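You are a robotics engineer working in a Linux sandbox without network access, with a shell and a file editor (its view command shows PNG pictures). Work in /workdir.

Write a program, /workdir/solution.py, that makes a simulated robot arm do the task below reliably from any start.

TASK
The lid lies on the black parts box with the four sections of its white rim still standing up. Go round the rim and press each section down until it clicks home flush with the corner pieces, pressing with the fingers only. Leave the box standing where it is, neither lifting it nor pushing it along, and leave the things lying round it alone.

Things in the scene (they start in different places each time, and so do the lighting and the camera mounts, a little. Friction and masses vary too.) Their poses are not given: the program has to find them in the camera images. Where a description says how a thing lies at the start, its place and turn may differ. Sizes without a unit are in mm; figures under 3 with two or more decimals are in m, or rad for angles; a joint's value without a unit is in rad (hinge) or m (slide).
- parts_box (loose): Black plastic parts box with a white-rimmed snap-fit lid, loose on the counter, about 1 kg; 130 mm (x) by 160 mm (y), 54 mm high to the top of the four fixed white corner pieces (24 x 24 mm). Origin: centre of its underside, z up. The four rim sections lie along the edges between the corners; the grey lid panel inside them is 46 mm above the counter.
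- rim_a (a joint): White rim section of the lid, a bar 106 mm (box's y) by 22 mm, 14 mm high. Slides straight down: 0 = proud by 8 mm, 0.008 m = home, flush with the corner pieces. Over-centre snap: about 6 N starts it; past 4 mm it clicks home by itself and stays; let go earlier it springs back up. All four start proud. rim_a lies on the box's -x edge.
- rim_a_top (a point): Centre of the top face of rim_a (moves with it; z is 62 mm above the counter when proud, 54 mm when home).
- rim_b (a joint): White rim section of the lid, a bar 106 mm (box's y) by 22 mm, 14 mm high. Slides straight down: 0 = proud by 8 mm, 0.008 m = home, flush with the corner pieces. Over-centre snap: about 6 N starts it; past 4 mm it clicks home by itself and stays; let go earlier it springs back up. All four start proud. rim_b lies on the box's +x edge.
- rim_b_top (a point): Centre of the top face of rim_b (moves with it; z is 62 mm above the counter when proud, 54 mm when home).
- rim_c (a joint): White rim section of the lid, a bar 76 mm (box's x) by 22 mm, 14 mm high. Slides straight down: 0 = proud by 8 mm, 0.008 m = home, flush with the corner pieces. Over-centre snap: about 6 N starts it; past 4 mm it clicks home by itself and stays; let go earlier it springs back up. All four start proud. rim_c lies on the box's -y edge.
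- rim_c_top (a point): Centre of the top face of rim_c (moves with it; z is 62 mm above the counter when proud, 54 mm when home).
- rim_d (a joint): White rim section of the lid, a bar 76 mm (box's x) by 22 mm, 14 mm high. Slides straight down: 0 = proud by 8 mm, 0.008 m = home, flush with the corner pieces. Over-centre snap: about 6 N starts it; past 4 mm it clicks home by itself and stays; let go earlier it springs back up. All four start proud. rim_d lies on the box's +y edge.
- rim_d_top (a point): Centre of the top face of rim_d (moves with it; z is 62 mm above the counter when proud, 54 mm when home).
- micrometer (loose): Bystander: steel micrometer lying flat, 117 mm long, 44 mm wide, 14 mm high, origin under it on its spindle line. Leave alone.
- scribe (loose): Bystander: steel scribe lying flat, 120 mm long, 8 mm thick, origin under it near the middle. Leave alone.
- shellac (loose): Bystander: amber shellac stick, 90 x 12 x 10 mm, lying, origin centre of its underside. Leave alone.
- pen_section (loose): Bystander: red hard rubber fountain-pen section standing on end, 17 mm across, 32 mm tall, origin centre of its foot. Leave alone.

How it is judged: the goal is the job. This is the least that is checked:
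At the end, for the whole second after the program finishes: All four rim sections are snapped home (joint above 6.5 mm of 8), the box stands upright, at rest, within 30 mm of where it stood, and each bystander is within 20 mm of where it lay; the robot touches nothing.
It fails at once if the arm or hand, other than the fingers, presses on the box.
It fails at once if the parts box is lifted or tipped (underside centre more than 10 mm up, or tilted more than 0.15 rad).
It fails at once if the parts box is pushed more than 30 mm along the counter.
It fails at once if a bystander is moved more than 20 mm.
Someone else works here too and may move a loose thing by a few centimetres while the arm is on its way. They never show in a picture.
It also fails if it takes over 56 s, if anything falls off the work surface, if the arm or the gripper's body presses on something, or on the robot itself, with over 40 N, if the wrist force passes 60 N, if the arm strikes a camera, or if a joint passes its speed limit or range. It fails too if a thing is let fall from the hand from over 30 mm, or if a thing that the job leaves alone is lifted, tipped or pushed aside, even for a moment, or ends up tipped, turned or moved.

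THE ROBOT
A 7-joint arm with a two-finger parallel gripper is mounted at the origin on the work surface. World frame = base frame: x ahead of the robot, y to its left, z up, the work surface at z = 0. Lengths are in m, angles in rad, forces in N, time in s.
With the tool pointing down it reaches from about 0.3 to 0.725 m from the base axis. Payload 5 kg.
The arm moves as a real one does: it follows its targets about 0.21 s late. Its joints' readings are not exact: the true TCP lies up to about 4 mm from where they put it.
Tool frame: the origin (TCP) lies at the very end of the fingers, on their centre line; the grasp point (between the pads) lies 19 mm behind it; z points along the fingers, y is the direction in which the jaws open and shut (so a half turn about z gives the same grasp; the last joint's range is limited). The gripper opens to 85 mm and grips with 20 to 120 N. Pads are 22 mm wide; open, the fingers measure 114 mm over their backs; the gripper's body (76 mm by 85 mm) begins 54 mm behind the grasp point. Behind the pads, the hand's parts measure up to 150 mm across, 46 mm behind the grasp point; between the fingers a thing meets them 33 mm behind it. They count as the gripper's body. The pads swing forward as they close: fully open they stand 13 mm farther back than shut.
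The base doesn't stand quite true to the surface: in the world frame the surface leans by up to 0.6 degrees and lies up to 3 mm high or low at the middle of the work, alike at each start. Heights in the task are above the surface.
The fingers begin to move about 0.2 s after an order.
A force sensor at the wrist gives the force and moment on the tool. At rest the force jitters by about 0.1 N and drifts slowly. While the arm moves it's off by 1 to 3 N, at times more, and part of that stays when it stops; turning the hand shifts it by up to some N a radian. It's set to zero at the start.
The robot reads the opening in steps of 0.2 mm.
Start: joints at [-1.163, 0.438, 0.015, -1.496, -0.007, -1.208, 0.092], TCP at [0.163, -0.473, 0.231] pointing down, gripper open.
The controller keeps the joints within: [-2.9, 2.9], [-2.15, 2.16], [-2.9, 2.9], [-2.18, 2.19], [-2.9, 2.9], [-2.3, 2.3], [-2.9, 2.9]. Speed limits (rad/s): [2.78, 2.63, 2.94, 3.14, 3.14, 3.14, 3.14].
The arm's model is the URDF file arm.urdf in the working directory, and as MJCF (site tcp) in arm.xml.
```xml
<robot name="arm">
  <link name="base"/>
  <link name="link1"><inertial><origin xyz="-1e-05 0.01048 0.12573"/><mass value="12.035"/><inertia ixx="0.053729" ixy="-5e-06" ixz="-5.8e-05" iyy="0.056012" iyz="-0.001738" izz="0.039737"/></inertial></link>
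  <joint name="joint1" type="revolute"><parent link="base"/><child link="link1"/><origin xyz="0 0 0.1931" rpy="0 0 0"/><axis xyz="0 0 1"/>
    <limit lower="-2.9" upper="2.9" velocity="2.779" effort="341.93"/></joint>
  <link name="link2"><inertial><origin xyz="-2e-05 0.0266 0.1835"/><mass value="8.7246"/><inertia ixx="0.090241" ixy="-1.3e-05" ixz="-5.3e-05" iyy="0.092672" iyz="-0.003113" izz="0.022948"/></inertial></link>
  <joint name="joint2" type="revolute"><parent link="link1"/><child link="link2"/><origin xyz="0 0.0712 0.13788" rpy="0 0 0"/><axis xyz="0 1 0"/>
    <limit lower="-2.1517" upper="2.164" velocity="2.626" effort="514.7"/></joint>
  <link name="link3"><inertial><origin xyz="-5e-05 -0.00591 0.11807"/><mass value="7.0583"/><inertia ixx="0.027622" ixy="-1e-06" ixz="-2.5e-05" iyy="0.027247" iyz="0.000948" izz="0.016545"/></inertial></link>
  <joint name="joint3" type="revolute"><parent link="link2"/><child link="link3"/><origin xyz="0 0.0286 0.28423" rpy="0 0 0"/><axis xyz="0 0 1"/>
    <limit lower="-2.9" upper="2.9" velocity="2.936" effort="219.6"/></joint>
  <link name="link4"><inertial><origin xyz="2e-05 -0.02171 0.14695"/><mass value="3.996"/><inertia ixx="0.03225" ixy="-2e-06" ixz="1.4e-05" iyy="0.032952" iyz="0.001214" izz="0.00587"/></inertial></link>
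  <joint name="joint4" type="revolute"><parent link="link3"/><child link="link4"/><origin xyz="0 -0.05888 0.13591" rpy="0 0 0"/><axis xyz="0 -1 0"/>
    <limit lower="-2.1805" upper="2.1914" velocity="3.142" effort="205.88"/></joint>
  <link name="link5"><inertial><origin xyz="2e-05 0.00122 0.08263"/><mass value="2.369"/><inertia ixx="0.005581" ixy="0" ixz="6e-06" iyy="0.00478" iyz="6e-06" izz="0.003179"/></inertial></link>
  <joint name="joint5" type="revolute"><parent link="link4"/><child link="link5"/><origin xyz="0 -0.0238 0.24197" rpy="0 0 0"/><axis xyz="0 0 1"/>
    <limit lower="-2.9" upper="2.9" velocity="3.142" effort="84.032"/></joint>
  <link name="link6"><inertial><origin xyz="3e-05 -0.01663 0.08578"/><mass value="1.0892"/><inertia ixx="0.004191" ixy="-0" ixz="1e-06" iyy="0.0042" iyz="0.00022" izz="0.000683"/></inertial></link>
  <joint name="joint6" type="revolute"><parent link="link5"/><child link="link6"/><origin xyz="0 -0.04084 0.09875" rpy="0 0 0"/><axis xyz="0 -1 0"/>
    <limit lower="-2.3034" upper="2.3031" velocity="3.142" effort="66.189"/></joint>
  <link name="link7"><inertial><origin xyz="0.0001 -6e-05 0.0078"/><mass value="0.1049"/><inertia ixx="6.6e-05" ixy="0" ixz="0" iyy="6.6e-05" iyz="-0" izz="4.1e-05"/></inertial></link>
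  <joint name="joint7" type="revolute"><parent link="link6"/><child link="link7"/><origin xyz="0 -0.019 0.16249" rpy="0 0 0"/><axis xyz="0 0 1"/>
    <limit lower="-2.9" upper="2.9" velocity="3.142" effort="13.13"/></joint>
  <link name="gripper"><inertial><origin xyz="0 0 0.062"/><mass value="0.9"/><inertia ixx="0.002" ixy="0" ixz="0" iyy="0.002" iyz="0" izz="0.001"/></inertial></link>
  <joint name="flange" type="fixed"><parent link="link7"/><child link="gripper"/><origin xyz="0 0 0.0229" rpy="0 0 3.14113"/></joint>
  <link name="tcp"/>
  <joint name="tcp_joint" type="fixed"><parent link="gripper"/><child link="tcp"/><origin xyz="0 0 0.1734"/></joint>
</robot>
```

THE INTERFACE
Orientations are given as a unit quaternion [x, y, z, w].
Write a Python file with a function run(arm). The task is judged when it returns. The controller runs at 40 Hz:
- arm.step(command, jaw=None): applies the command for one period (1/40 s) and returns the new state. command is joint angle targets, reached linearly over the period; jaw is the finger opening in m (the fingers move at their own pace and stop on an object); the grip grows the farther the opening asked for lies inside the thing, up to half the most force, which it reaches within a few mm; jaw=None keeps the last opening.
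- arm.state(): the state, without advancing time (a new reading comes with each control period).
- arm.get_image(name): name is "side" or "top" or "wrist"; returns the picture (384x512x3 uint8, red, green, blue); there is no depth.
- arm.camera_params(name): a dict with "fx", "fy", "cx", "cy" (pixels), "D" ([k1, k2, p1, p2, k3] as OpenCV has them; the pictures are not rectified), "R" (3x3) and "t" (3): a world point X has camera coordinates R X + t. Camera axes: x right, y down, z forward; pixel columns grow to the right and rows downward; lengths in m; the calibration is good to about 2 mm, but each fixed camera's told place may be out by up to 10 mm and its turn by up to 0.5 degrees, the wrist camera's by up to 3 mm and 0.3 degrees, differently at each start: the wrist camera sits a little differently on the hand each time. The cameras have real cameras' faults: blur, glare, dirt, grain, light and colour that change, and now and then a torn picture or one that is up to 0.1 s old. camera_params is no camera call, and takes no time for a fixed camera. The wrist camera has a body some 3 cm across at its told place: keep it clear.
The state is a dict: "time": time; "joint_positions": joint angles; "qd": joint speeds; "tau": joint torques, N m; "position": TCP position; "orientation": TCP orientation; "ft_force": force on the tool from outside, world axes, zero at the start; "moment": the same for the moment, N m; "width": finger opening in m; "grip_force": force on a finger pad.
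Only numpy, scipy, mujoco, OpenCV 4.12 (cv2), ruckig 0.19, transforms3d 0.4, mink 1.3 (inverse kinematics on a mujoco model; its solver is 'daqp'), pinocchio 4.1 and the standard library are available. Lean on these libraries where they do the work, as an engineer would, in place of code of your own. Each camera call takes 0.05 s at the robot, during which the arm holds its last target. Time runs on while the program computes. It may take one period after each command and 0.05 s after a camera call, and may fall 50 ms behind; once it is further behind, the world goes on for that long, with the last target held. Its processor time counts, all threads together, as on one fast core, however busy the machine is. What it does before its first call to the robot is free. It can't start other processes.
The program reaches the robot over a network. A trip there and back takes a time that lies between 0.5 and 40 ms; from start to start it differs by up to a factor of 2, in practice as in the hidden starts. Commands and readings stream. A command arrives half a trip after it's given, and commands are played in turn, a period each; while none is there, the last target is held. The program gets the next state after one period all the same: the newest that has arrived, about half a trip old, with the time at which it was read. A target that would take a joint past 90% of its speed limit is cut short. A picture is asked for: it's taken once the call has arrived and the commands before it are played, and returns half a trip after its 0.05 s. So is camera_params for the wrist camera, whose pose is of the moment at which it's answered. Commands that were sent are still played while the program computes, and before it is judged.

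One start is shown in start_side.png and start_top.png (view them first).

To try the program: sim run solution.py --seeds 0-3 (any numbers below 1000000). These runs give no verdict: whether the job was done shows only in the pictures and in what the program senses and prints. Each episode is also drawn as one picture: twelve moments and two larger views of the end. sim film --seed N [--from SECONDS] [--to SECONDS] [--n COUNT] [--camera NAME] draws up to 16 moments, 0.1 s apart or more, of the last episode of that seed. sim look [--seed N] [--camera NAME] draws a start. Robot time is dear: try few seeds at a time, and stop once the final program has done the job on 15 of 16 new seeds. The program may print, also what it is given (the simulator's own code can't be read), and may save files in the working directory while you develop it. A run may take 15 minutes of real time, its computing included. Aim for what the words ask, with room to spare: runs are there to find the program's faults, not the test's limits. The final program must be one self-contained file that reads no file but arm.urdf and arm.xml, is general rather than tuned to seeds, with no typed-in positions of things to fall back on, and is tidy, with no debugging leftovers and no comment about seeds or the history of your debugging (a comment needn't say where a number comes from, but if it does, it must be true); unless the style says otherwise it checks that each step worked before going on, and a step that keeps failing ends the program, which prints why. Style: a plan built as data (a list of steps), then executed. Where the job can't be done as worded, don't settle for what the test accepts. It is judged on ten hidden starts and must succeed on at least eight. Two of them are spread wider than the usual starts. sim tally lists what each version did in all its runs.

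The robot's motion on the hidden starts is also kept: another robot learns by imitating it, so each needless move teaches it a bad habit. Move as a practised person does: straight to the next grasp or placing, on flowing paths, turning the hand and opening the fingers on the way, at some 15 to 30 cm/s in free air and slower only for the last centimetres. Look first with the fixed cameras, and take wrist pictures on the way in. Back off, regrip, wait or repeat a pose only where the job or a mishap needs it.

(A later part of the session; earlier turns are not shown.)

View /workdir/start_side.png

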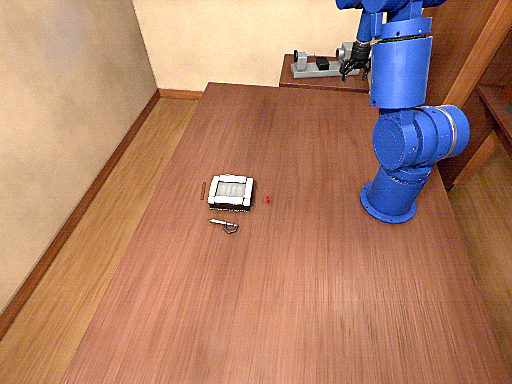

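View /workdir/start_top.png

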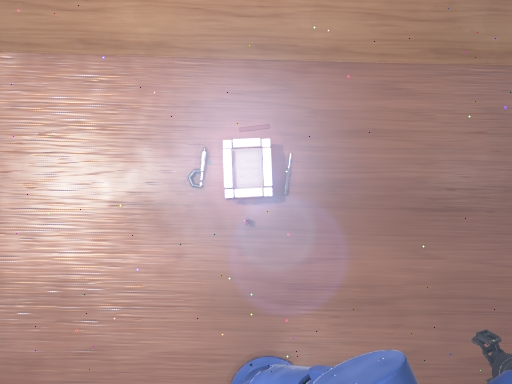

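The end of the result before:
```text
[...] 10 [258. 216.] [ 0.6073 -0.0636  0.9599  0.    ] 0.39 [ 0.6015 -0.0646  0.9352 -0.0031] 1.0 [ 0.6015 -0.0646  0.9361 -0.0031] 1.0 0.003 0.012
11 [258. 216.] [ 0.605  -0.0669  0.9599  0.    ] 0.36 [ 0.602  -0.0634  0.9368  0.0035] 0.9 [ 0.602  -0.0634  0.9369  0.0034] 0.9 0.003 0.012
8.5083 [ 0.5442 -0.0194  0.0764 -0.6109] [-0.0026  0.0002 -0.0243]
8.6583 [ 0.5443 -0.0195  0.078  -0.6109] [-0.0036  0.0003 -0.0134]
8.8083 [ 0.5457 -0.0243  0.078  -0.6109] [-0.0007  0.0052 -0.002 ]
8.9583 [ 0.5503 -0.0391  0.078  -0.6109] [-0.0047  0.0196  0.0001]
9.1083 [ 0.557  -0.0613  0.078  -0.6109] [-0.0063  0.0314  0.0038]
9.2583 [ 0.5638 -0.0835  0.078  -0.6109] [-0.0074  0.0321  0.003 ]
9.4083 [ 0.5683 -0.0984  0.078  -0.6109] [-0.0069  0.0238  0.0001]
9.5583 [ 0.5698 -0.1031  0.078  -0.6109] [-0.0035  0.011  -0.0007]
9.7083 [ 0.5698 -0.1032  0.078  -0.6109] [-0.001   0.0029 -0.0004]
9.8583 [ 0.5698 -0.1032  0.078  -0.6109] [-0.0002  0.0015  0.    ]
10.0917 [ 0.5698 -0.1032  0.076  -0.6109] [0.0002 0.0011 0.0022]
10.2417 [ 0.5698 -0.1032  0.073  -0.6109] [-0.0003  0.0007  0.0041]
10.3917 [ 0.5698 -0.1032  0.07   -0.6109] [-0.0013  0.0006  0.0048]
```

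```bash
cd /workdir; cat > wrap_tail.py <<'E'

import pickle as _pk, time as _tm
_run=run
def run(arm):
    np.set_printoptions(precision=4,suppress=True)
    L=dict(steps=[],views=[],ev=[],fixed=[])
    t0,tv,tp,tw,tf,tb=Hand.tick,Job.track_box,Job.push,Hand.wrist_view,Hand.fixed_view,Job.find_box
    def tick(h): t0(h); L['steps'].append((np.r_[h.level.position,h.z],h.state))
    def wv(h):
        v=tw(h); L['views'].append((v.white.astype('u1'),v.camera,v.tip,h.state['time'])); return v
    def fv(h,n):
        v=tf(h,n); L['fixed'].append((v.white.astype('u1'),v.camera,n,h.state['time'])); return v
    def fb(j): tb(j); print('fixed',j.box,{k:(v-j.box)[:3] for k,v in j.sightings.items()})
    def track(j):
        b=j.box.copy(); n=len(L['views']); r=tv(j); L['ev'].append((n,b,set(j.home),j.box.copy()))
        print('  t%.2f'%j.hand.state['time'],'d',((j.box-b)*1e3).round(1),'h %.1f'%(j.box[3]*1e3),j.seen_close,len(L['views'])-n); return r
    def push(j,s,v):
        n=len(L['steps']); r=tp(j,s,v); f=np.array([x[1]['ft_force'][2] for x in L['steps'][n:]])
        print('push',s,r,'touch %.1f peak %.1f r %.3f'%(j.rim_z*1e3,(f-np.median(f[:6])).max() if len(f) else 0,np.hypot(*j.hand.level.position[:2]))); return r
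    Hand.tick,Job.track_box,Job.push,Hand.wrist_view,Hand.fixed_view,Job.find_box=tick,track,push,wv,fv,fb
    _run(arm)
    im=arm.get_image('wrist'); L['end']=im
    name='data/r%d.pkl'%(_tm.time()*1000%1e8); print(name); _pk.dump(L,open(name,'wb'))
E
cat solution.py wrap_tail.py > dev.py; sim run dev.py --seeds 0-3
```

```text
seed 0: ran (13.13 s)
  peaks (forces smoothed over 0.04 s; joint_speed as a share of its limit): {'wrist_N': 4.77, 'joint_speed': 0.28}
  printed:
    fixed [ 0.6019 -0.057   0.9599  0.    ] {'top': array([ 0.0054, -0.0062,  0.    ]), 'side': array([-0.0054,  0.0062,  0.    ])}
      t2.95 d [ -0.3  -6.9 -24.1  -0.2] h -0.2 True 1
      t3.64 d [-0.7 -0.2 -0.5 -2. ] h -2.2 True 1
    push 1 None touch 58.5 peak 5.9 r 0.547
      t6.08 d [ 1.2 -1.8 -5.4  0.7] h -1.5 True 1
    push 2 None touch 59.1 peak 5.4 r 0.579
      t8.12 d [-0.4  0.8 10.6 -2.2] h -3.7 True 1
    push 3 None touch 58.8 peak 5.1 r 0.665
      t10.31 d [ 2.4 -0.4 15.1  1.3] h -2.5 True 1
    push 0 None touch 58.2 peak 5.8 r 0.633
    All four rim sections are home.
    data/r13737705.pkl
seed 1: ran (13.81 s, 0.05 s of it while the program computed)
  peaks (forces smoothed over 0.04 s; joint_speed as a share of its limit): {'wrist_N': 5.16, 'joint_speed': 0.3}
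  printed:
    fixed [0.5819 0.2489 2.7053 0.    ] {'top': array([-0.0019,  0.0053,  0.    ]), 'side': array([ 0.0019, -0.0053,  0.    ])}
      t3.62 d [ 5.4 -4.6 21.6 -6.6] h -6.6 True 1
      t4.31 d [-0.  -0.5 -0.6 -0.6] h -7.2 True 1
    push 1 None touch 56.8 peak 6.1 r 0.589
      t6.82 d [ -0.4   1.2 -14.9  -0.4] h -7.5 True 1
    push 2 None touch 56.3 peak 5.2 r 0.674
      t9.01 d [-1.  -4.8 23.3 -2.5] h -10.1 True 1
    push 3 None touch 55.6 peak 5.7 r 0.688
      t11.05 d [ 1.8  4.9 12.8  3.2] h -6.9 True 1
    push 0 None touch 56.0 peak 4.7 r 0.597
    All four rim sections are home.
    data/r13738285.pkl
seed 2: ran (13.39 s, 0.05 s of it while the program computed)
  peaks (forces smoothed over 0.04 s; joint_speed as a share of its limit): {'wrist_N': 5.37, 'joint_speed': 0.27}
  printed:
    fixed [0.6546 0.012  2.7402 0.    ] {'top': array([-0.0016, -0.0081, -0.0349]), 'side': array([0.0016, 0.0081, 0.0349])}
      t3.26 d [-11.8  -7.5  -2.4  -4.2] h -4.2 True 1
      t3.95 d [-0.6 -1.4 -2.9 -2.7] h -6.9 True 1
    push 0 None touch 58.0 peak 4.9 r 0.595
      t6.42 d [ 0.9 -0.2  5.2  0.3] h -6.6 True 1
    push 1 None touch 58.5 peak 5.5 r 0.618
      t8.43 d [-4.3 -0.3 39.2 -2. ] h -8.6 True 1
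    push 2 None touch 57.8 peak 5.5 r 0.692
      t10.57 d [  5.2   0.8 -29.9   2.6] h -6.0 True 1
    push 3 None touch 57.2 peak 5.4 r 0.666
    All four rim sections are home.
    data/r13737325.pkl
seed 3: ran (12.57 s)
  peaks (forces smoothed over 0.04 s; joint_speed as a share of its limit): {'wrist_N': 5.05, 'joint_speed': 0.24}
  printed:
    fixed [ 0.5292 -0.0867  2.2515  0.    ] {'top': array([-0.0005, -0.0028,  0.    ]), 'side': array([0.0005, 0.0028, 0.    ])}
      t2.73 d [  0.5   6.6 -28.8  -2.4] h -2.4 True 1
      t3.42 d [-0.2 -0.2 -2.9 -1.7] h -4.1 True 1
    push 0 None touch 58.8 peak 5.5 r 0.499
      t5.84 d [ 0.4 -0.9  3.5  0.8] h -3.3 True 1
    push 1 None touch 59.2 peak 5.1 r 0.491
      t7.68 d [-3.8  2.2 34.2 -1.8] h -5.1 True 1
    push 2 None touch 59.2 peak 5.7 r 0.575
      t9.70 d [  4.5  -1.5 -30.2   1.3] h -3.8 True 1
    push 3 None touch 58.3 peak 4.9 r 0.580
    All four rim sections are home.
    data/r13737377.pkl
seed 0 drawn, picture: /workdir/pics/film_17_0.png
seed 1 drawn, picture: /workdir/pics/film_17_1.png
seed 2 drawn, picture: /workdir/pics/film_17_2.png
seed 3 drawn, picture: /workdir/pics/film_17_3.png
4 run
```

View /workdir/pics/film_17_2.png

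```bash
cd /workdir; cat > tr.py <<'E'
import pickle,sys,numpy as np
L=pickle.load(open(sys.argv[1],'rb'));np.set_printoptions(precision=1,suppress=True)
st=L['steps'];a,b=map(float,sys.argv[2:4])
for i in range(2,len(st),2):
    c,s=st[i];p=st[i-2][1]
    if a<s['time']<b: print('%.2f'%s['time'],c[[0,1,3]]*1e3,s['position']*1e3,'v %.0f'%(np.linalg.norm(s['position']-p['position'])/max(1e-3,s['time']-p['time'])*1e3),'fz %.1f'%s['ft_force'][2])
E
python3 tr.py data/r13737325.pkl 0 8
```

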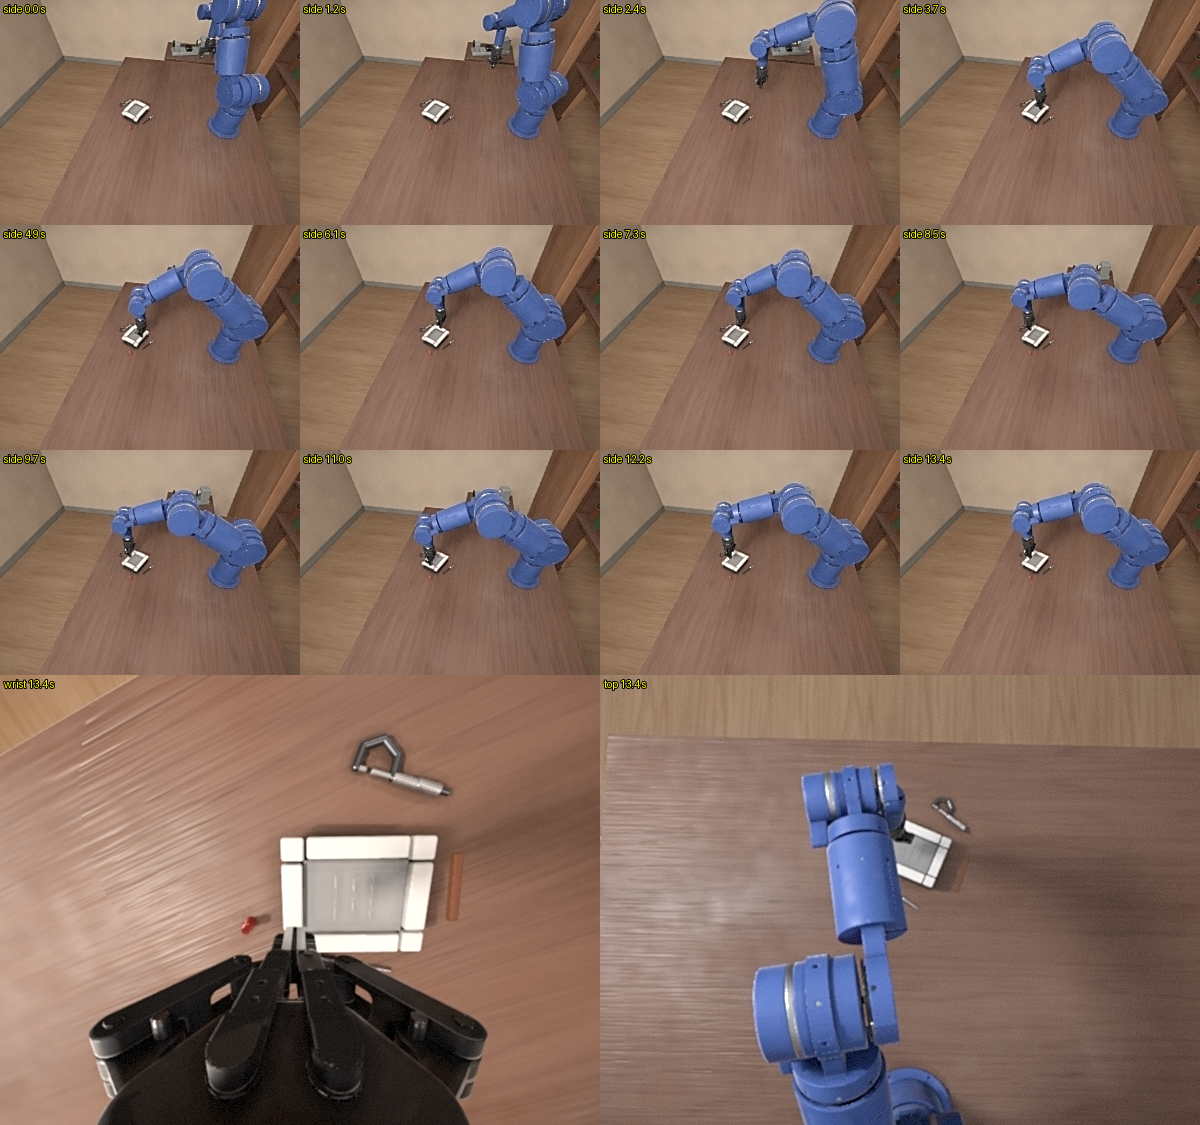

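```text
0.25 [ 163.6 -471.8  230.1] [ 163.3 -472.2  230.8] v 0 fz 0.0
0.30 [ 164.6 -470.6  228.8] [ 163.3 -472.2  230.8] v 0 fz 0.0
0.35 [ 166.6 -468.4  227.5] [ 163.3 -472.2  230.8] v 0 fz 0.0
0.40 [ 169.5 -465.1  226.2] [ 163.2 -472.1  230.7] v 3 fz 0.0
0.45 [ 173.2 -460.8  224.8] [ 163.3 -471.6  229.9] v 19 fz -0.1
0.50 [ 177.9 -455.5  223.5] [ 164.2 -470.5  228.4] v 42 fz 0.0
0.55 [ 183.5 -449.1  222.2] [ 165.9 -467.8  226.7] v 72 fz 0.6
0.60 [ 190.  -441.7  220.9] [ 168.8 -464.   225.1] v 99 fz -0.2
0.65 [ 197.4 -433.2  219.6] [ 172.8 -459.5  223.8] v 124 fz 0.0
0.70 [ 205.7 -423.8  218.3] [ 177.9 -454.1  222.7] v 149 fz 0.4
0.75 [ 214.7 -413.5  216.9] [ 183.8 -447.8  221.7] v 175 fz -0.5
0.80 [ 223.9 -403.   215.6] [ 190.6 -440.6  220.7] v 198 fz 1.6
0.85 [ 233.2 -392.4  214.3] [ 197.9 -432.5  219.7] v 220 fz 0.2
0.90 [ 242.4 -381.9  213. ] [ 205.9 -423.5  218.5] v 241 fz 0.5
0.95 [ 251.6 -371.4  211.7] [ 214.4 -414.   217.3] v 256 fz 0.2
1.00 [ 260.9 -360.9  210.4] [ 223.2 -404.1  216.1] v 267 fz 1.3
1.05 [ 270.1 -350.3  209.1] [ 232.2 -393.9  214.9] v 273 fz 0.4
1.10 [ 279.3 -339.8  207.7] [ 241.4 -383.6  213.7] v 276 fz 0.6
1.15 [ 288.5 -329.3  206.4] [ 250.6 -373.2  212.5] v 278 fz 1.6
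1.20 [ 297.8 -318.7  205.1] [ 259.8 -362.8  211.3] v 279 fz -0.2
1.25 [ 307.  -308.2  203.8] [ 268.9 -352.4  210. ] v 279 fz -0.8
1.30 [ 316.2 -297.7  202.5] [ 278.1 -341.9  208.7] v 280 fz -0.5
1.35 [ 325.5 -287.2  201.2] [ 287.3 -331.4  207.5] v 280 fz -1.7
1.40 [ 334.7 -276.6  199.8] [ 296.5 -320.9  206.2] v 280 fz -1.8
1.45 [ 343.9 -266.1  198.5] [ 305.7 -310.4  204.9] v 280 fz -1.8
1.50 [ 353.1 -255.6  197.2] [ 314.9 -299.9  203.6] v 280 fz -1.3
1.55 [ 362.4 -245.   195.9] [ 324.2 -289.5  202.6] v 280 fz -1.3
1.60 [ 371.6 -234.5  194.6] [ 333.5 -279.1  202. ] v 280 fz -0.7
1.65 [ 380.8 -224.   193.3] [ 343.  -268.7  201.9] v 281 fz -0.3
1.70 [ 390.1 -213.5  192. ] [ 352.2 -258.1  201.6] v 280 fz -0.6
1.75 [ 399.3 -202.9  190.6] [ 360.6 -247.1  200.5] v 278 fz -0.1
1.80 [ 408.5 -192.4  189.3] [ 368.3 -235.8  198.7] v 276 fz -0.4
1.85 [ 417.7 -181.9  188. ] [ 376.4 -224.8  196.8] v 276 fz -0.9
1.90 [ 427.  -171.4  186.7] [ 385.3 -214.2  195.3] v 279 fz 2.0
1.95 [ 436.2 -160.8  185.4] [ 394.7 -203.9  194. ] v 281 fz -0.1
2.00 [ 445.4 -150.3  184.1] [ 404.2 -193.5  192.7] v 282 fz -0.4
2.05 [ 454.7 -139.8  182.7] [ 413.7 -183.1  191.5] v 283 fz 0.2
2.10 [ 463.9 -129.2  181.4] [ 423.4 -172.8  190.2] v 285 fz -0.8
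2.15 [ 473.1 -118.7  180.1] [ 433.3 -162.4  189. ] v 287 fz -0.5
2.20 [ 482.3 -108.2  178.8] [ 443.4 -152.1  187.7] v 290 fz -1.0
2.25 [491.6 -97.7 177.5] [ 453.8 -141.7  186.5] v 294 fz 0.3
2.30 [500.8 -87.1 176.2] [ 463.2 -131.1  185.3] v 284 fz -0.0
2.35 [510.  -76.6 174.9] [ 472.3 -120.5  184.1] v 281 fz 0.2
2.40 [519.2 -66.1 173.5] [ 481.5 -109.8  182.9] v 283 fz 0.3
2.45 [528.5 -55.5 172.2] [490.7 -99.2 181.6] v 283 fz -0.3
2.50 [537.7 -45.  170.9] [500.  -88.5 180.4] v 283 fz -0.1
2.55 [546.9 -34.5 169.6] [509.2 -77.9 179.2] v 283 fz 0.9
2.60 [556.1 -24.  168.3] [518.4 -67.2 178. ] v 283 fz 0.4
2.65 [565.1 -13.8 167. ] [527.6 -56.6 176.8] v 283 fz -0.9
2.70 [573.2  -4.5 165.6] [536.9 -45.9 175.6] v 283 fz -0.3
2.75 [580.4   3.7 164.3] [546.1 -35.3 174.3] v 282 fz -1.5
2.80 [586.7  10.9 163. ] [555.  -24.9 173. ] v 276 fz -1.8
2.85 [592.2  17.1 161.7] [563.6 -14.9 171.6] v 264 fz -0.2
2.90 [596.7  22.2 159.6] [571.5  -5.6 170.2] v 246 fz -0.5
2.95 [600.3  26.4 155.7] [578.6   2.9 168.6] v 224 fz 0.4
3.00 [603.   29.4 149.9] [584.9  10.5 166.9] v 200 fz 0.6
3.05 [604.7  31.5 143.4] [590.6  17.  164.8] v 179 fz 0.7
3.10 [605.6  32.5 136.9] [595.4  22.6 161.8] v 159 fz 0.1
3.15 [605.8  32.7 130.4] [598.8  26.6 157.8] v 133 fz 1.2
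3.20 [605.8  32.7 123.9] [600.2  29.1 152.5] v 121 fz 0.9
3.31 [605.7  32.6 117.4] [601.6  31.6 138.1] v 135 fz -0.0
3.36 [604.5  31.9 110.9] [603.2  31.9 132.6] v 115 fz 0.1
3.41 [601.9  30.2 104.4] [605.2  32.  128.3] v 96 fz 0.5
3.46 [598.7  28.2  97.9] [607.1  32.2 124.1] v 92 fz 0.7
3.51 [595.9  26.4  91.4] [607.1  32.1 118.9] v 104 fz 1.3
3.56 [594.4  25.5  84.9] [605.1  31.9 112.7] v 129 fz 0.0
3.61 [594.1  25.3  79. ] [602.3  31.6 106.2] v 141 fz 0.4
3.66 [594.1  25.3  74.8] [599.7  31.4 100. ] v 136 fz -0.3
3.71 [594.1  25.3  72.8] [597.7  30.9  94.1] v 125 fz 0.2
3.76 [594.1  25.3  71.9] [596.4  30.3  88.6] v 113 fz 0.1
3.81 [594.1  25.3  71.1] [595.6  29.5  83.7] v 101 fz 0.4
3.86 [594.1  25.3  70.3] [595.1  28.6  79.5] v 86 fz 0.8
3.98 [594.1  25.3  69.5] [594.5  26.8  73.3] v 56 fz -0.1
4.03 [594.1  25.3  68.7] [594.4  26.3  72. ] v 29 fz -0.4
4.08 [594.1  25.3  67.9] [594.5  26.   71.2] v 17 fz -0.2
4.12 [594.1  25.3  67.1] [594.6  25.8  70.6] v 11 fz 0.3
4.17 [594.1  25.3  66.3] [594.7  25.7  70.1] v 10 fz 0.3
4.22 [594.1  25.3  65.5] [594.8  25.6  69.5] v 12 fz 0.3
4.28 [594.1  25.3  64.7] [594.7  25.6  68.7] v 16 fz 0.4
4.33 [594.1  25.3  63.9] [594.6  25.6  67.8] v 18 fz 0.1
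4.38 [594.1  25.3  63.1] [594.5  25.5  66.8] v 20 fz 0.3
4.42 [594.1  25.3  62.3] [594.3  25.5  65.8] v 20 fz 0.3
4.47 [594.1  25.3  61.5] [594.2  25.4  64.9] v 19 fz 0.5
4.53 [594.1  25.3  60.7] [594.2  25.4  64. ] v 18 fz 0.5
4.58 [594.1  25.3  59.9] [594.2  25.4  63.2] v 17 fz 0.5
4.62 [594.1  25.3  59.1] [594.2  25.4  62.4] v 16 fz 0.4
4.67 [594.1  25.3  58.3] [594.2  25.4  61.6] v 16 fz 0.6
4.72 [594.1  25.3  57.5] [594.2  25.4  60.8] v 16 fz 0.5
4.78 [594.1  25.3  56.7] [594.2  25.4  60. ] v 16 fz -0.0
4.83 [594.1  25.3  55.9] [594.2  25.4  59.2] v 16 fz -0.1
4.88 [594.1  25.3  55.1] [594.2  25.4  58.4] v 16 fz 0.2
4.92 [594.1  25.3  54.3] [594.2  25.4  57.7] v 15 fz 5.2
4.97 [594.1  25.3  53.5] [594.2  25.4  56.9] v 14 fz 3.8
5.03 [594.1  25.3  52.7] [594.2  25.3  56.2] v 15 fz 2.8
5.08 [594.1  25.3  52.2] [594.2  25.4  55.3] v 17 fz 1.5
5.12 [594.1  25.3  52.2] [594.1  25.4  54.4] v 18 fz 0.1
5.17 [594.1  25.3  52.2] [594.1  25.4  53.6] v 17 fz -0.2
5.22 [594.1  25.3  52.2] [594.   25.4  52.9] v 14 fz -0.2
5.28 [594.1  25.3  52.4] [593.9  25.4  52.4] v 9 fz 0.2
5.33 [594.1  25.3  54. ] [593.9  25.4  52.2] v 4 fz 0.1
5.38 [594.1  25.3  57.6] [593.9  25.4  52.2] v 1 fz 0.2
5.42 [594.2  25.1  62.5] [593.9  25.4  52.2] v 0 fz 0.2
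5.47 [594.6  23.6  67.3] [593.9  25.4  52.2] v 0 fz 0.2
5.53 [595.5  20.   70.6] [593.9  25.4  52.2] v 2 fz 0.0
5.58 [596.9  14.1  71.9] [591.8  24.8  52.9] v 45 fz -0.1
5.62 [598.9   6.2  72. ] [589.9  23.5  55.1] v 65 fz -0.5
5.67 [601.3  -3.2  72. ] [590.7  21.4  59. ] v 90 fz -0.9
5.72 [603.7 -12.9  72. ] [593.4  17.7  63.5] v 129 fz 0.9
5.78 [606.2 -22.6  72. ] [596.8  12.3  67.6] v 152 fz 1.5
5.83 [608.6 -32.3  72. ] [600.    5.   70.5] v 169 fz -0.7
5.88 [610.9 -41.6  72. ] [603.2  -3.6  73.4] v 193 fz 0.2
5.92 [612.9 -49.2  72. ] [606.3 -13.1  76. ] v 205 fz 0.9
5.97 [614.2 -54.7  71.8] [609.  -22.8  77.3] v 204 fz 0.1
6.03 [615.1 -58.   70.3] [611.2 -32.2  77.2] v 194 fz 1.2
6.08 [615.4 -59.2  67.9] [612.7 -40.7  76. ] v 175 fz 1.4
6.12 [615.4 -59.3  65.5] [613.7 -47.8  74.1] v 147 fz 0.5
6.17 [615.4 -59.3  63.5] [614.3 -53.   71.7] v 115 fz 0.5
6.22 [615.4 -59.3  62.5] [614.4 -56.2  69.1] v 83 fz 0.0
6.28 [615.4 -59.3  61.7] [613.8 -57.8  66.7] v 59 fz -0.3
6.33 [615.4 -59.3  60.9] [613.  -58.3  64.8] v 43 fz -0.4
6.44 [615.4 -59.3  60.1] [611.9 -58.3  62.3] v 23 fz 0.0
6.49 [615.4 -59.3  59.3] [612.5 -58.3  61.8] v 14 fz 0.2
6.54 [615.4 -59.3  58.5] [613.4 -58.3  61.4] v 21 fz -0.0
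6.59 [615.4 -59.3  57.7] [614.1 -58.3  61.1] v 15 fz -0.0
6.64 [615.4 -59.3  56.9] [614.6 -58.3  60.6] v 14 fz -0.1
6.69 [615.4 -59.3  56.1] [615.1 -58.3  60. ] v 15 fz -0.3
6.74 [615.4 -59.3  55.3] [615.5 -58.3  59.3] v 16 fz -0.1
6.79 [615.4 -59.3  54.5] [615.8 -58.3  58.5] v 16 fz 5.2
6.84 [615.4 -59.3  53.7] [615.8 -58.4  57.8] v 15 fz 4.5
6.89 [615.4 -59.3  52.9] [616.2 -58.7  57. ] v 17 fz 4.0
6.94 [615.4 -59.3  52.7] [616.6 -58.9  56.3] v 17 fz 2.6
6.99 [615.4 -59.3  52.7] [617.  -59.2  55.6] v 17 fz 1.4
7.04 [615.4 -59.3  52.7] [617.3 -59.3  55. ] v 15 fz 0.2
7.09 [615.4 -59.3  52.7] [617.5 -59.4  54.4] v 11 fz -0.0
7.14 [615.4 -59.3  52.7] [617.5 -59.5  54.1] v 7 fz 0.3
7.19 [615.4 -59.3  52.7] [617.4 -59.5  53.9] v 5 fz 0.3
7.24 [615.4 -59.3  52.7] [617.  -59.5  53.6] v 11 fz 0.4
7.29 [615.4 -59.3  52.9] [616.4 -59.4  53.3] v 13 fz 0.4
7.34 [615.4 -59.3  54.5] [616.  -59.4  53.1] v 9 fz -0.0
7.39 [615.4 -59.3  58.2] [615.8 -59.4  53. ] v 4 fz 0.1
7.44 [615.6 -59.2  63. ] [615.8 -59.4  53. ] v 0 fz 0.2
7.49 [617.  -58.5  67.8] [615.8 -59.4  52.9] v 0 fz 0.2
7.54 [620.3 -56.7  71.1] [615.7 -59.4  53. ] v 2 fz 0.1
7.59 [625.5 -53.8  72.4] [613.2 -59.4  53.3] v 51 fz 0.0
7.64 [632.8 -49.9  72.5] [611.8 -59.4  55.6] v 53 fz -0.6
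7.69 [641.3 -45.3  72.5] [614.3 -59.5  59.8] v 98 fz -0.9
7.74 [650.1 -40.5  72.5] [620.2 -59.   65.7] v 166 fz -0.7
7.79 [658.9 -35.8  72.5] [628.1 -57.2  71.9] v 204 fz 0.7
7.84 [667.6 -31.   72.5] [636.4 -54.2  76.5] v 199 fz -0.1
7.89 [676.  -26.4  72.5] [644.7 -50.3  78.8] v 189 fz 1.2
7.94 [682.9 -22.7  72.5] [652.8 -45.8  79.3] v 185 fz 0.3
7.99 [687.8 -20.   72.3] [660.8 -41.2  78.8] v 185 fz 0.7
```

```bash
cd /workdir; sim run dev.py --seeds 4-11 | grep -v drawn
```

```text
seed 4: ran (12.94 s, 0.05 s of it while the program computed)
  peaks (forces smoothed over 0.04 s; joint_speed as a share of its limit): {'wrist_N': 5.19, 'joint_speed': 0.27}
  printed:
    fixed [ 0.6119 -0.0789  0.3578  0.    ] {'top': array([-0.0034, -0.0044, -0.0087]), 'side': array([0.0034, 0.0044, 0.0087])}
      t2.82 d [ 8.2 -2.4 35.5 -4.5] h -4.5 True 1
      t3.51 d [ 0.2  0.2  0.1 -2.5] h -7.0 True 1
    push 2 None touch 58.9 peak 6.0 r 0.580
      t5.90 d [ 0.8 -0.3  0.1  0. ] h -7.0 True 1
    push 3 None touch 58.9 peak 5.5 r 0.662
      t8.08 d [-0.5 -0.   8.  -1. ] h -7.9 True 1
    push 0 None touch 58.3 peak 5.2 r 0.673
      t10.07 d [ 0.4  1.5 -5.   1.6] h -6.3 True 1
    push 1 None touch 57.8 peak 4.6 r 0.594
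    All four rim sections are home.
    data/r13780719.pkl
seed 5: ran (13.17 s, 0.05 s of it while the program computed)
  peaks (forces smoothed over 0.04 s; joint_speed as a share of its limit): {'wrist_N': 5.27, 'joint_speed': 0.26}
  printed:
    fixed [0.5462 0.1133 0.5236 0.    ] {'top': array([ 0.002 , -0.0035,  0.    ]), 'side': array([-0.002 ,  0.0035,  0.    ])}
      t3.20 d [ 7.3  0.  27.9 -7.2] h -7.2 True 1
      t3.89 d [-0.2 -0.2  0.1 -0.6] h -7.8 True 1
    push 2 None touch 57.6 peak 6.4 r 0.516
      t6.35 d [ 0.6  0.8 -4.4 -0.1] h -7.9 True 1
    push 3 None touch 57.6 peak 5.6 r 0.592
      t8.31 d [-1.7 -0.7  7.4 -1.2] h -9.2 True 1
    push 0 None touch 57.0 peak 5.8 r 0.616
      t10.38 d [1.6 1.3 5.6 2. ] h -7.1 True 1
    push 1 None touch 56.7 peak 5.3 r 0.544
    All four rim sections are home.
    data/r13780601.pkl
seed 6: ran (12.58 s, 0.05 s of it while the program computed)
  peaks (forces smoothed over 0.04 s; joint_speed as a share of its limit): {'wrist_N': 5.12, 'joint_speed': 0.23}
  printed:
    fixed [ 0.542  -0.1342  1.3526  0.    ] {'top': array([ 0.0002, -0.0056,  0.0436]), 'side': array([-0.0002,  0.0056, -0.0436])}
      t2.58 d [ 2.2  0.5  6.4 -0.7] h -0.7 True 1
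      t3.27 d [-0.2  0.2  1.1 -1.1] h -1.8 True 1
    push 1 None touch 59.3 peak 5.3 r 0.492
      t5.63 d [ 0.9 -0.2 -5.9 -0.3] h -2.1 True 1
    push 2 None touch 59.8 peak 4.5 r 0.564
      t7.58 d [-6.1  0.8 16.7 -2.5] h -4.6 True 1
    push 3 None touch 59.2 peak 5.6 r 0.629
      t9.76 d [ 6.6 -0.4 -0.2  3. ] h -1.6 True 1
    push 0 None touch 58.6 peak 5.5 r 0.555
    All four rim sections are home.
    data/r13780895.pkl
seed 7: ran (13.35 s, 0.06 s of it while the program computed)
  peaks (forces smoothed over 0.04 s; joint_speed as a share of its limit): {'wrist_N': 5.03, 'joint_speed': 0.26}
  printed:
    fixed [0.5809 0.0761 1.4835 0.    ] {'top': array([-0.0005, -0.006 ,  0.    ]), 'side': array([0.0005, 0.006 , 0.    ])}
      t3.23 d [ 0.6 -1.1 -9.5 -5.4] h -5.4 True 1
      t3.92 d [-0.7 -0.4 -3.1  0.2] h -5.1 True 1
    push 1 None touch 57.6 peak 5.7 r 0.520
      t6.39 d [ 1.4 -0.6 -5.8 -0.2] h -5.3 True 1
    push 2 None touch 58.0 peak 5.2 r 0.576
      t8.35 d [-1.2  0.3  8.3 -1.9] h -7.2 True 1
    push 3 None touch 57.3 peak 5.5 r 0.653
      t10.56 d [ 2.7  0.4 12.9  2.3] h -4.9 True 1
    push 0 None touch 57.2 peak 4.8 r 0.600
    All four rim sections are home.
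    data/r13781419.pkl
seed 8: ran (13.03 s, 0.05 s of it while the program computed)
  peaks (forces smoothed over 0.04 s; joint_speed as a share of its limit): {'wrist_N': 5.15, 'joint_speed': 0.27}
  printed:
    fixed [0.5071 0.0572 1.8326 0.    ] {'top': array([0.0028, 0.0049, 0.    ]), 'side': array([-0.0028, -0.0049,  0.    ])}
      t2.95 d [  3.8   9.6 -18.8  -3.1] h -3.1 True 1
      t3.64 d [-0.5  0.5 -1.  -1.1] h -4.2 True 1
    push 1 None touch 58.2 peak 6.7 r 0.448
      t6.10 d [ 1.8  0.6 -8.7 -0.1] h -4.3 True 1
    push 2 None touch 58.2 peak 5.5 r 0.523
      t8.07 d [-5.9 -0.7  6.2 -3. ] h -7.3 True 1
    push 3 None touch 57.6 peak 5.3 r 0.584
      t10.23 d [4.9 1.4 7.2 3.3] h -4.0 True 1
    push 0 None touch 57.3 peak 5.5 r 0.508
    All four rim sections are home.
    data/r13791378.pkl
seed 9: ran (13.41 s, 0.05 s of it while the program computed)
  peaks (forces smoothed over 0.04 s; joint_speed as a share of its limit): {'wrist_N': 5.58, 'joint_speed': 0.33}
  printed:
    fixed [0.6443 0.0065 1.2217 0.    ] {'side': array([0., 0., 0.])}
      t3.20 d [  5.1 -26.1 -30.3  -5.4] h -5.4 True 1
      t3.93 d [-0.5 -0.6 -1.1  0.9] h -4.5 True 1
    push 1 None touch 57.9 peak 6.5 r 0.586
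      t6.37 d [ 0.1 -0.6 -1.5  0.2] h -4.3 True 1
    push 2 None touch 58.5 peak 5.1 r 0.633
      t8.46 d [-5.4  3.1  2.2 -3.5] h -7.9 True 1
    push 3 None touch 58.2 peak 5.5 r 0.714
      t10.55 d [ 6.5 -2.4 13.1  3.2] h -4.7 True 1
    push 0 None touch 57.6 peak 5.0 r 0.664
    All four rim sections are home.
    data/r13791764.pkl
seed 10: ran (13.07 s, 0.05 s of it while the program computed)
  peaks (forces smoothed over 0.04 s; joint_speed as a share of its limit): {'wrist_N': 5.46, 'joint_speed': 0.26}
  printed:
    fixed [0.5326 0.0147 1.2392 0.    ] {'top': array([-0.0001, -0.0082,  0.    ]), 'side': array([0.0001, 0.0082, 0.    ])}
      t2.98 d [ 1.6 -5.9 37.1 -3.6] h -3.6 True 1
      t3.67 d [-0.1 -0.4 -2.  -2.3] h -5.9 True 1
    push 1 None touch 58.4 peak 5.8 r 0.470
      t6.10 d [ 0.9 -1.2 -3.   1.1] h -4.8 True 1
    push 2 None touch 58.8 peak 5.1 r 0.520
      t8.07 d [-3.6  2.2  1.4 -2.7] h -7.6 True 1
    push 3 None touch 58.3 peak 5.3 r 0.600
      t10.28 d [ 4.2 -1.1 10.7  1.6] h -6.0 True 1
    push 0 None touch 57.8 peak 5.4 r 0.550
    All four rim sections are home.
    data/r13791638.pkl
seed 11: ran (13.03 s, 0.05 s of it while the program computed)
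  peaks (forces smoothed over 0.04 s; joint_speed as a share of its limit): {'wrist_N': 4.99, 'joint_speed': 0.25}
  printed:
    fixed [0.5485 0.0147 2.4435 0.    ] {'side': array([0., 0., 0.])}
      t3.08 d [-10.7   2.5 -12.   -4.4] h -4.4 True 1
      t3.77 d [-0.   0.1  0.5 -2.2] h -6.6 True 1
    push 0 None touch 58.0 peak 5.4 r 0.500
      t6.23 d [ 0.8 -0.8 -1.2 -0.3] h -6.9 True 1
    push 1 None touch 58.8 peak 5.1 r 0.495
      t8.05 d [-3.6  3.9 -3.1 -0.7] h -7.7 True 1
    push 2 None touch 58.4 peak 5.3 r 0.579
      t10.17 d [ 3.6 -3.   9.2  1.9] h -5.8 True 1
    push 3 None touch 57.6 peak 5.1 r 0.584
    All four rim sections are home.
    data/r13792136.pkl
8 run
```

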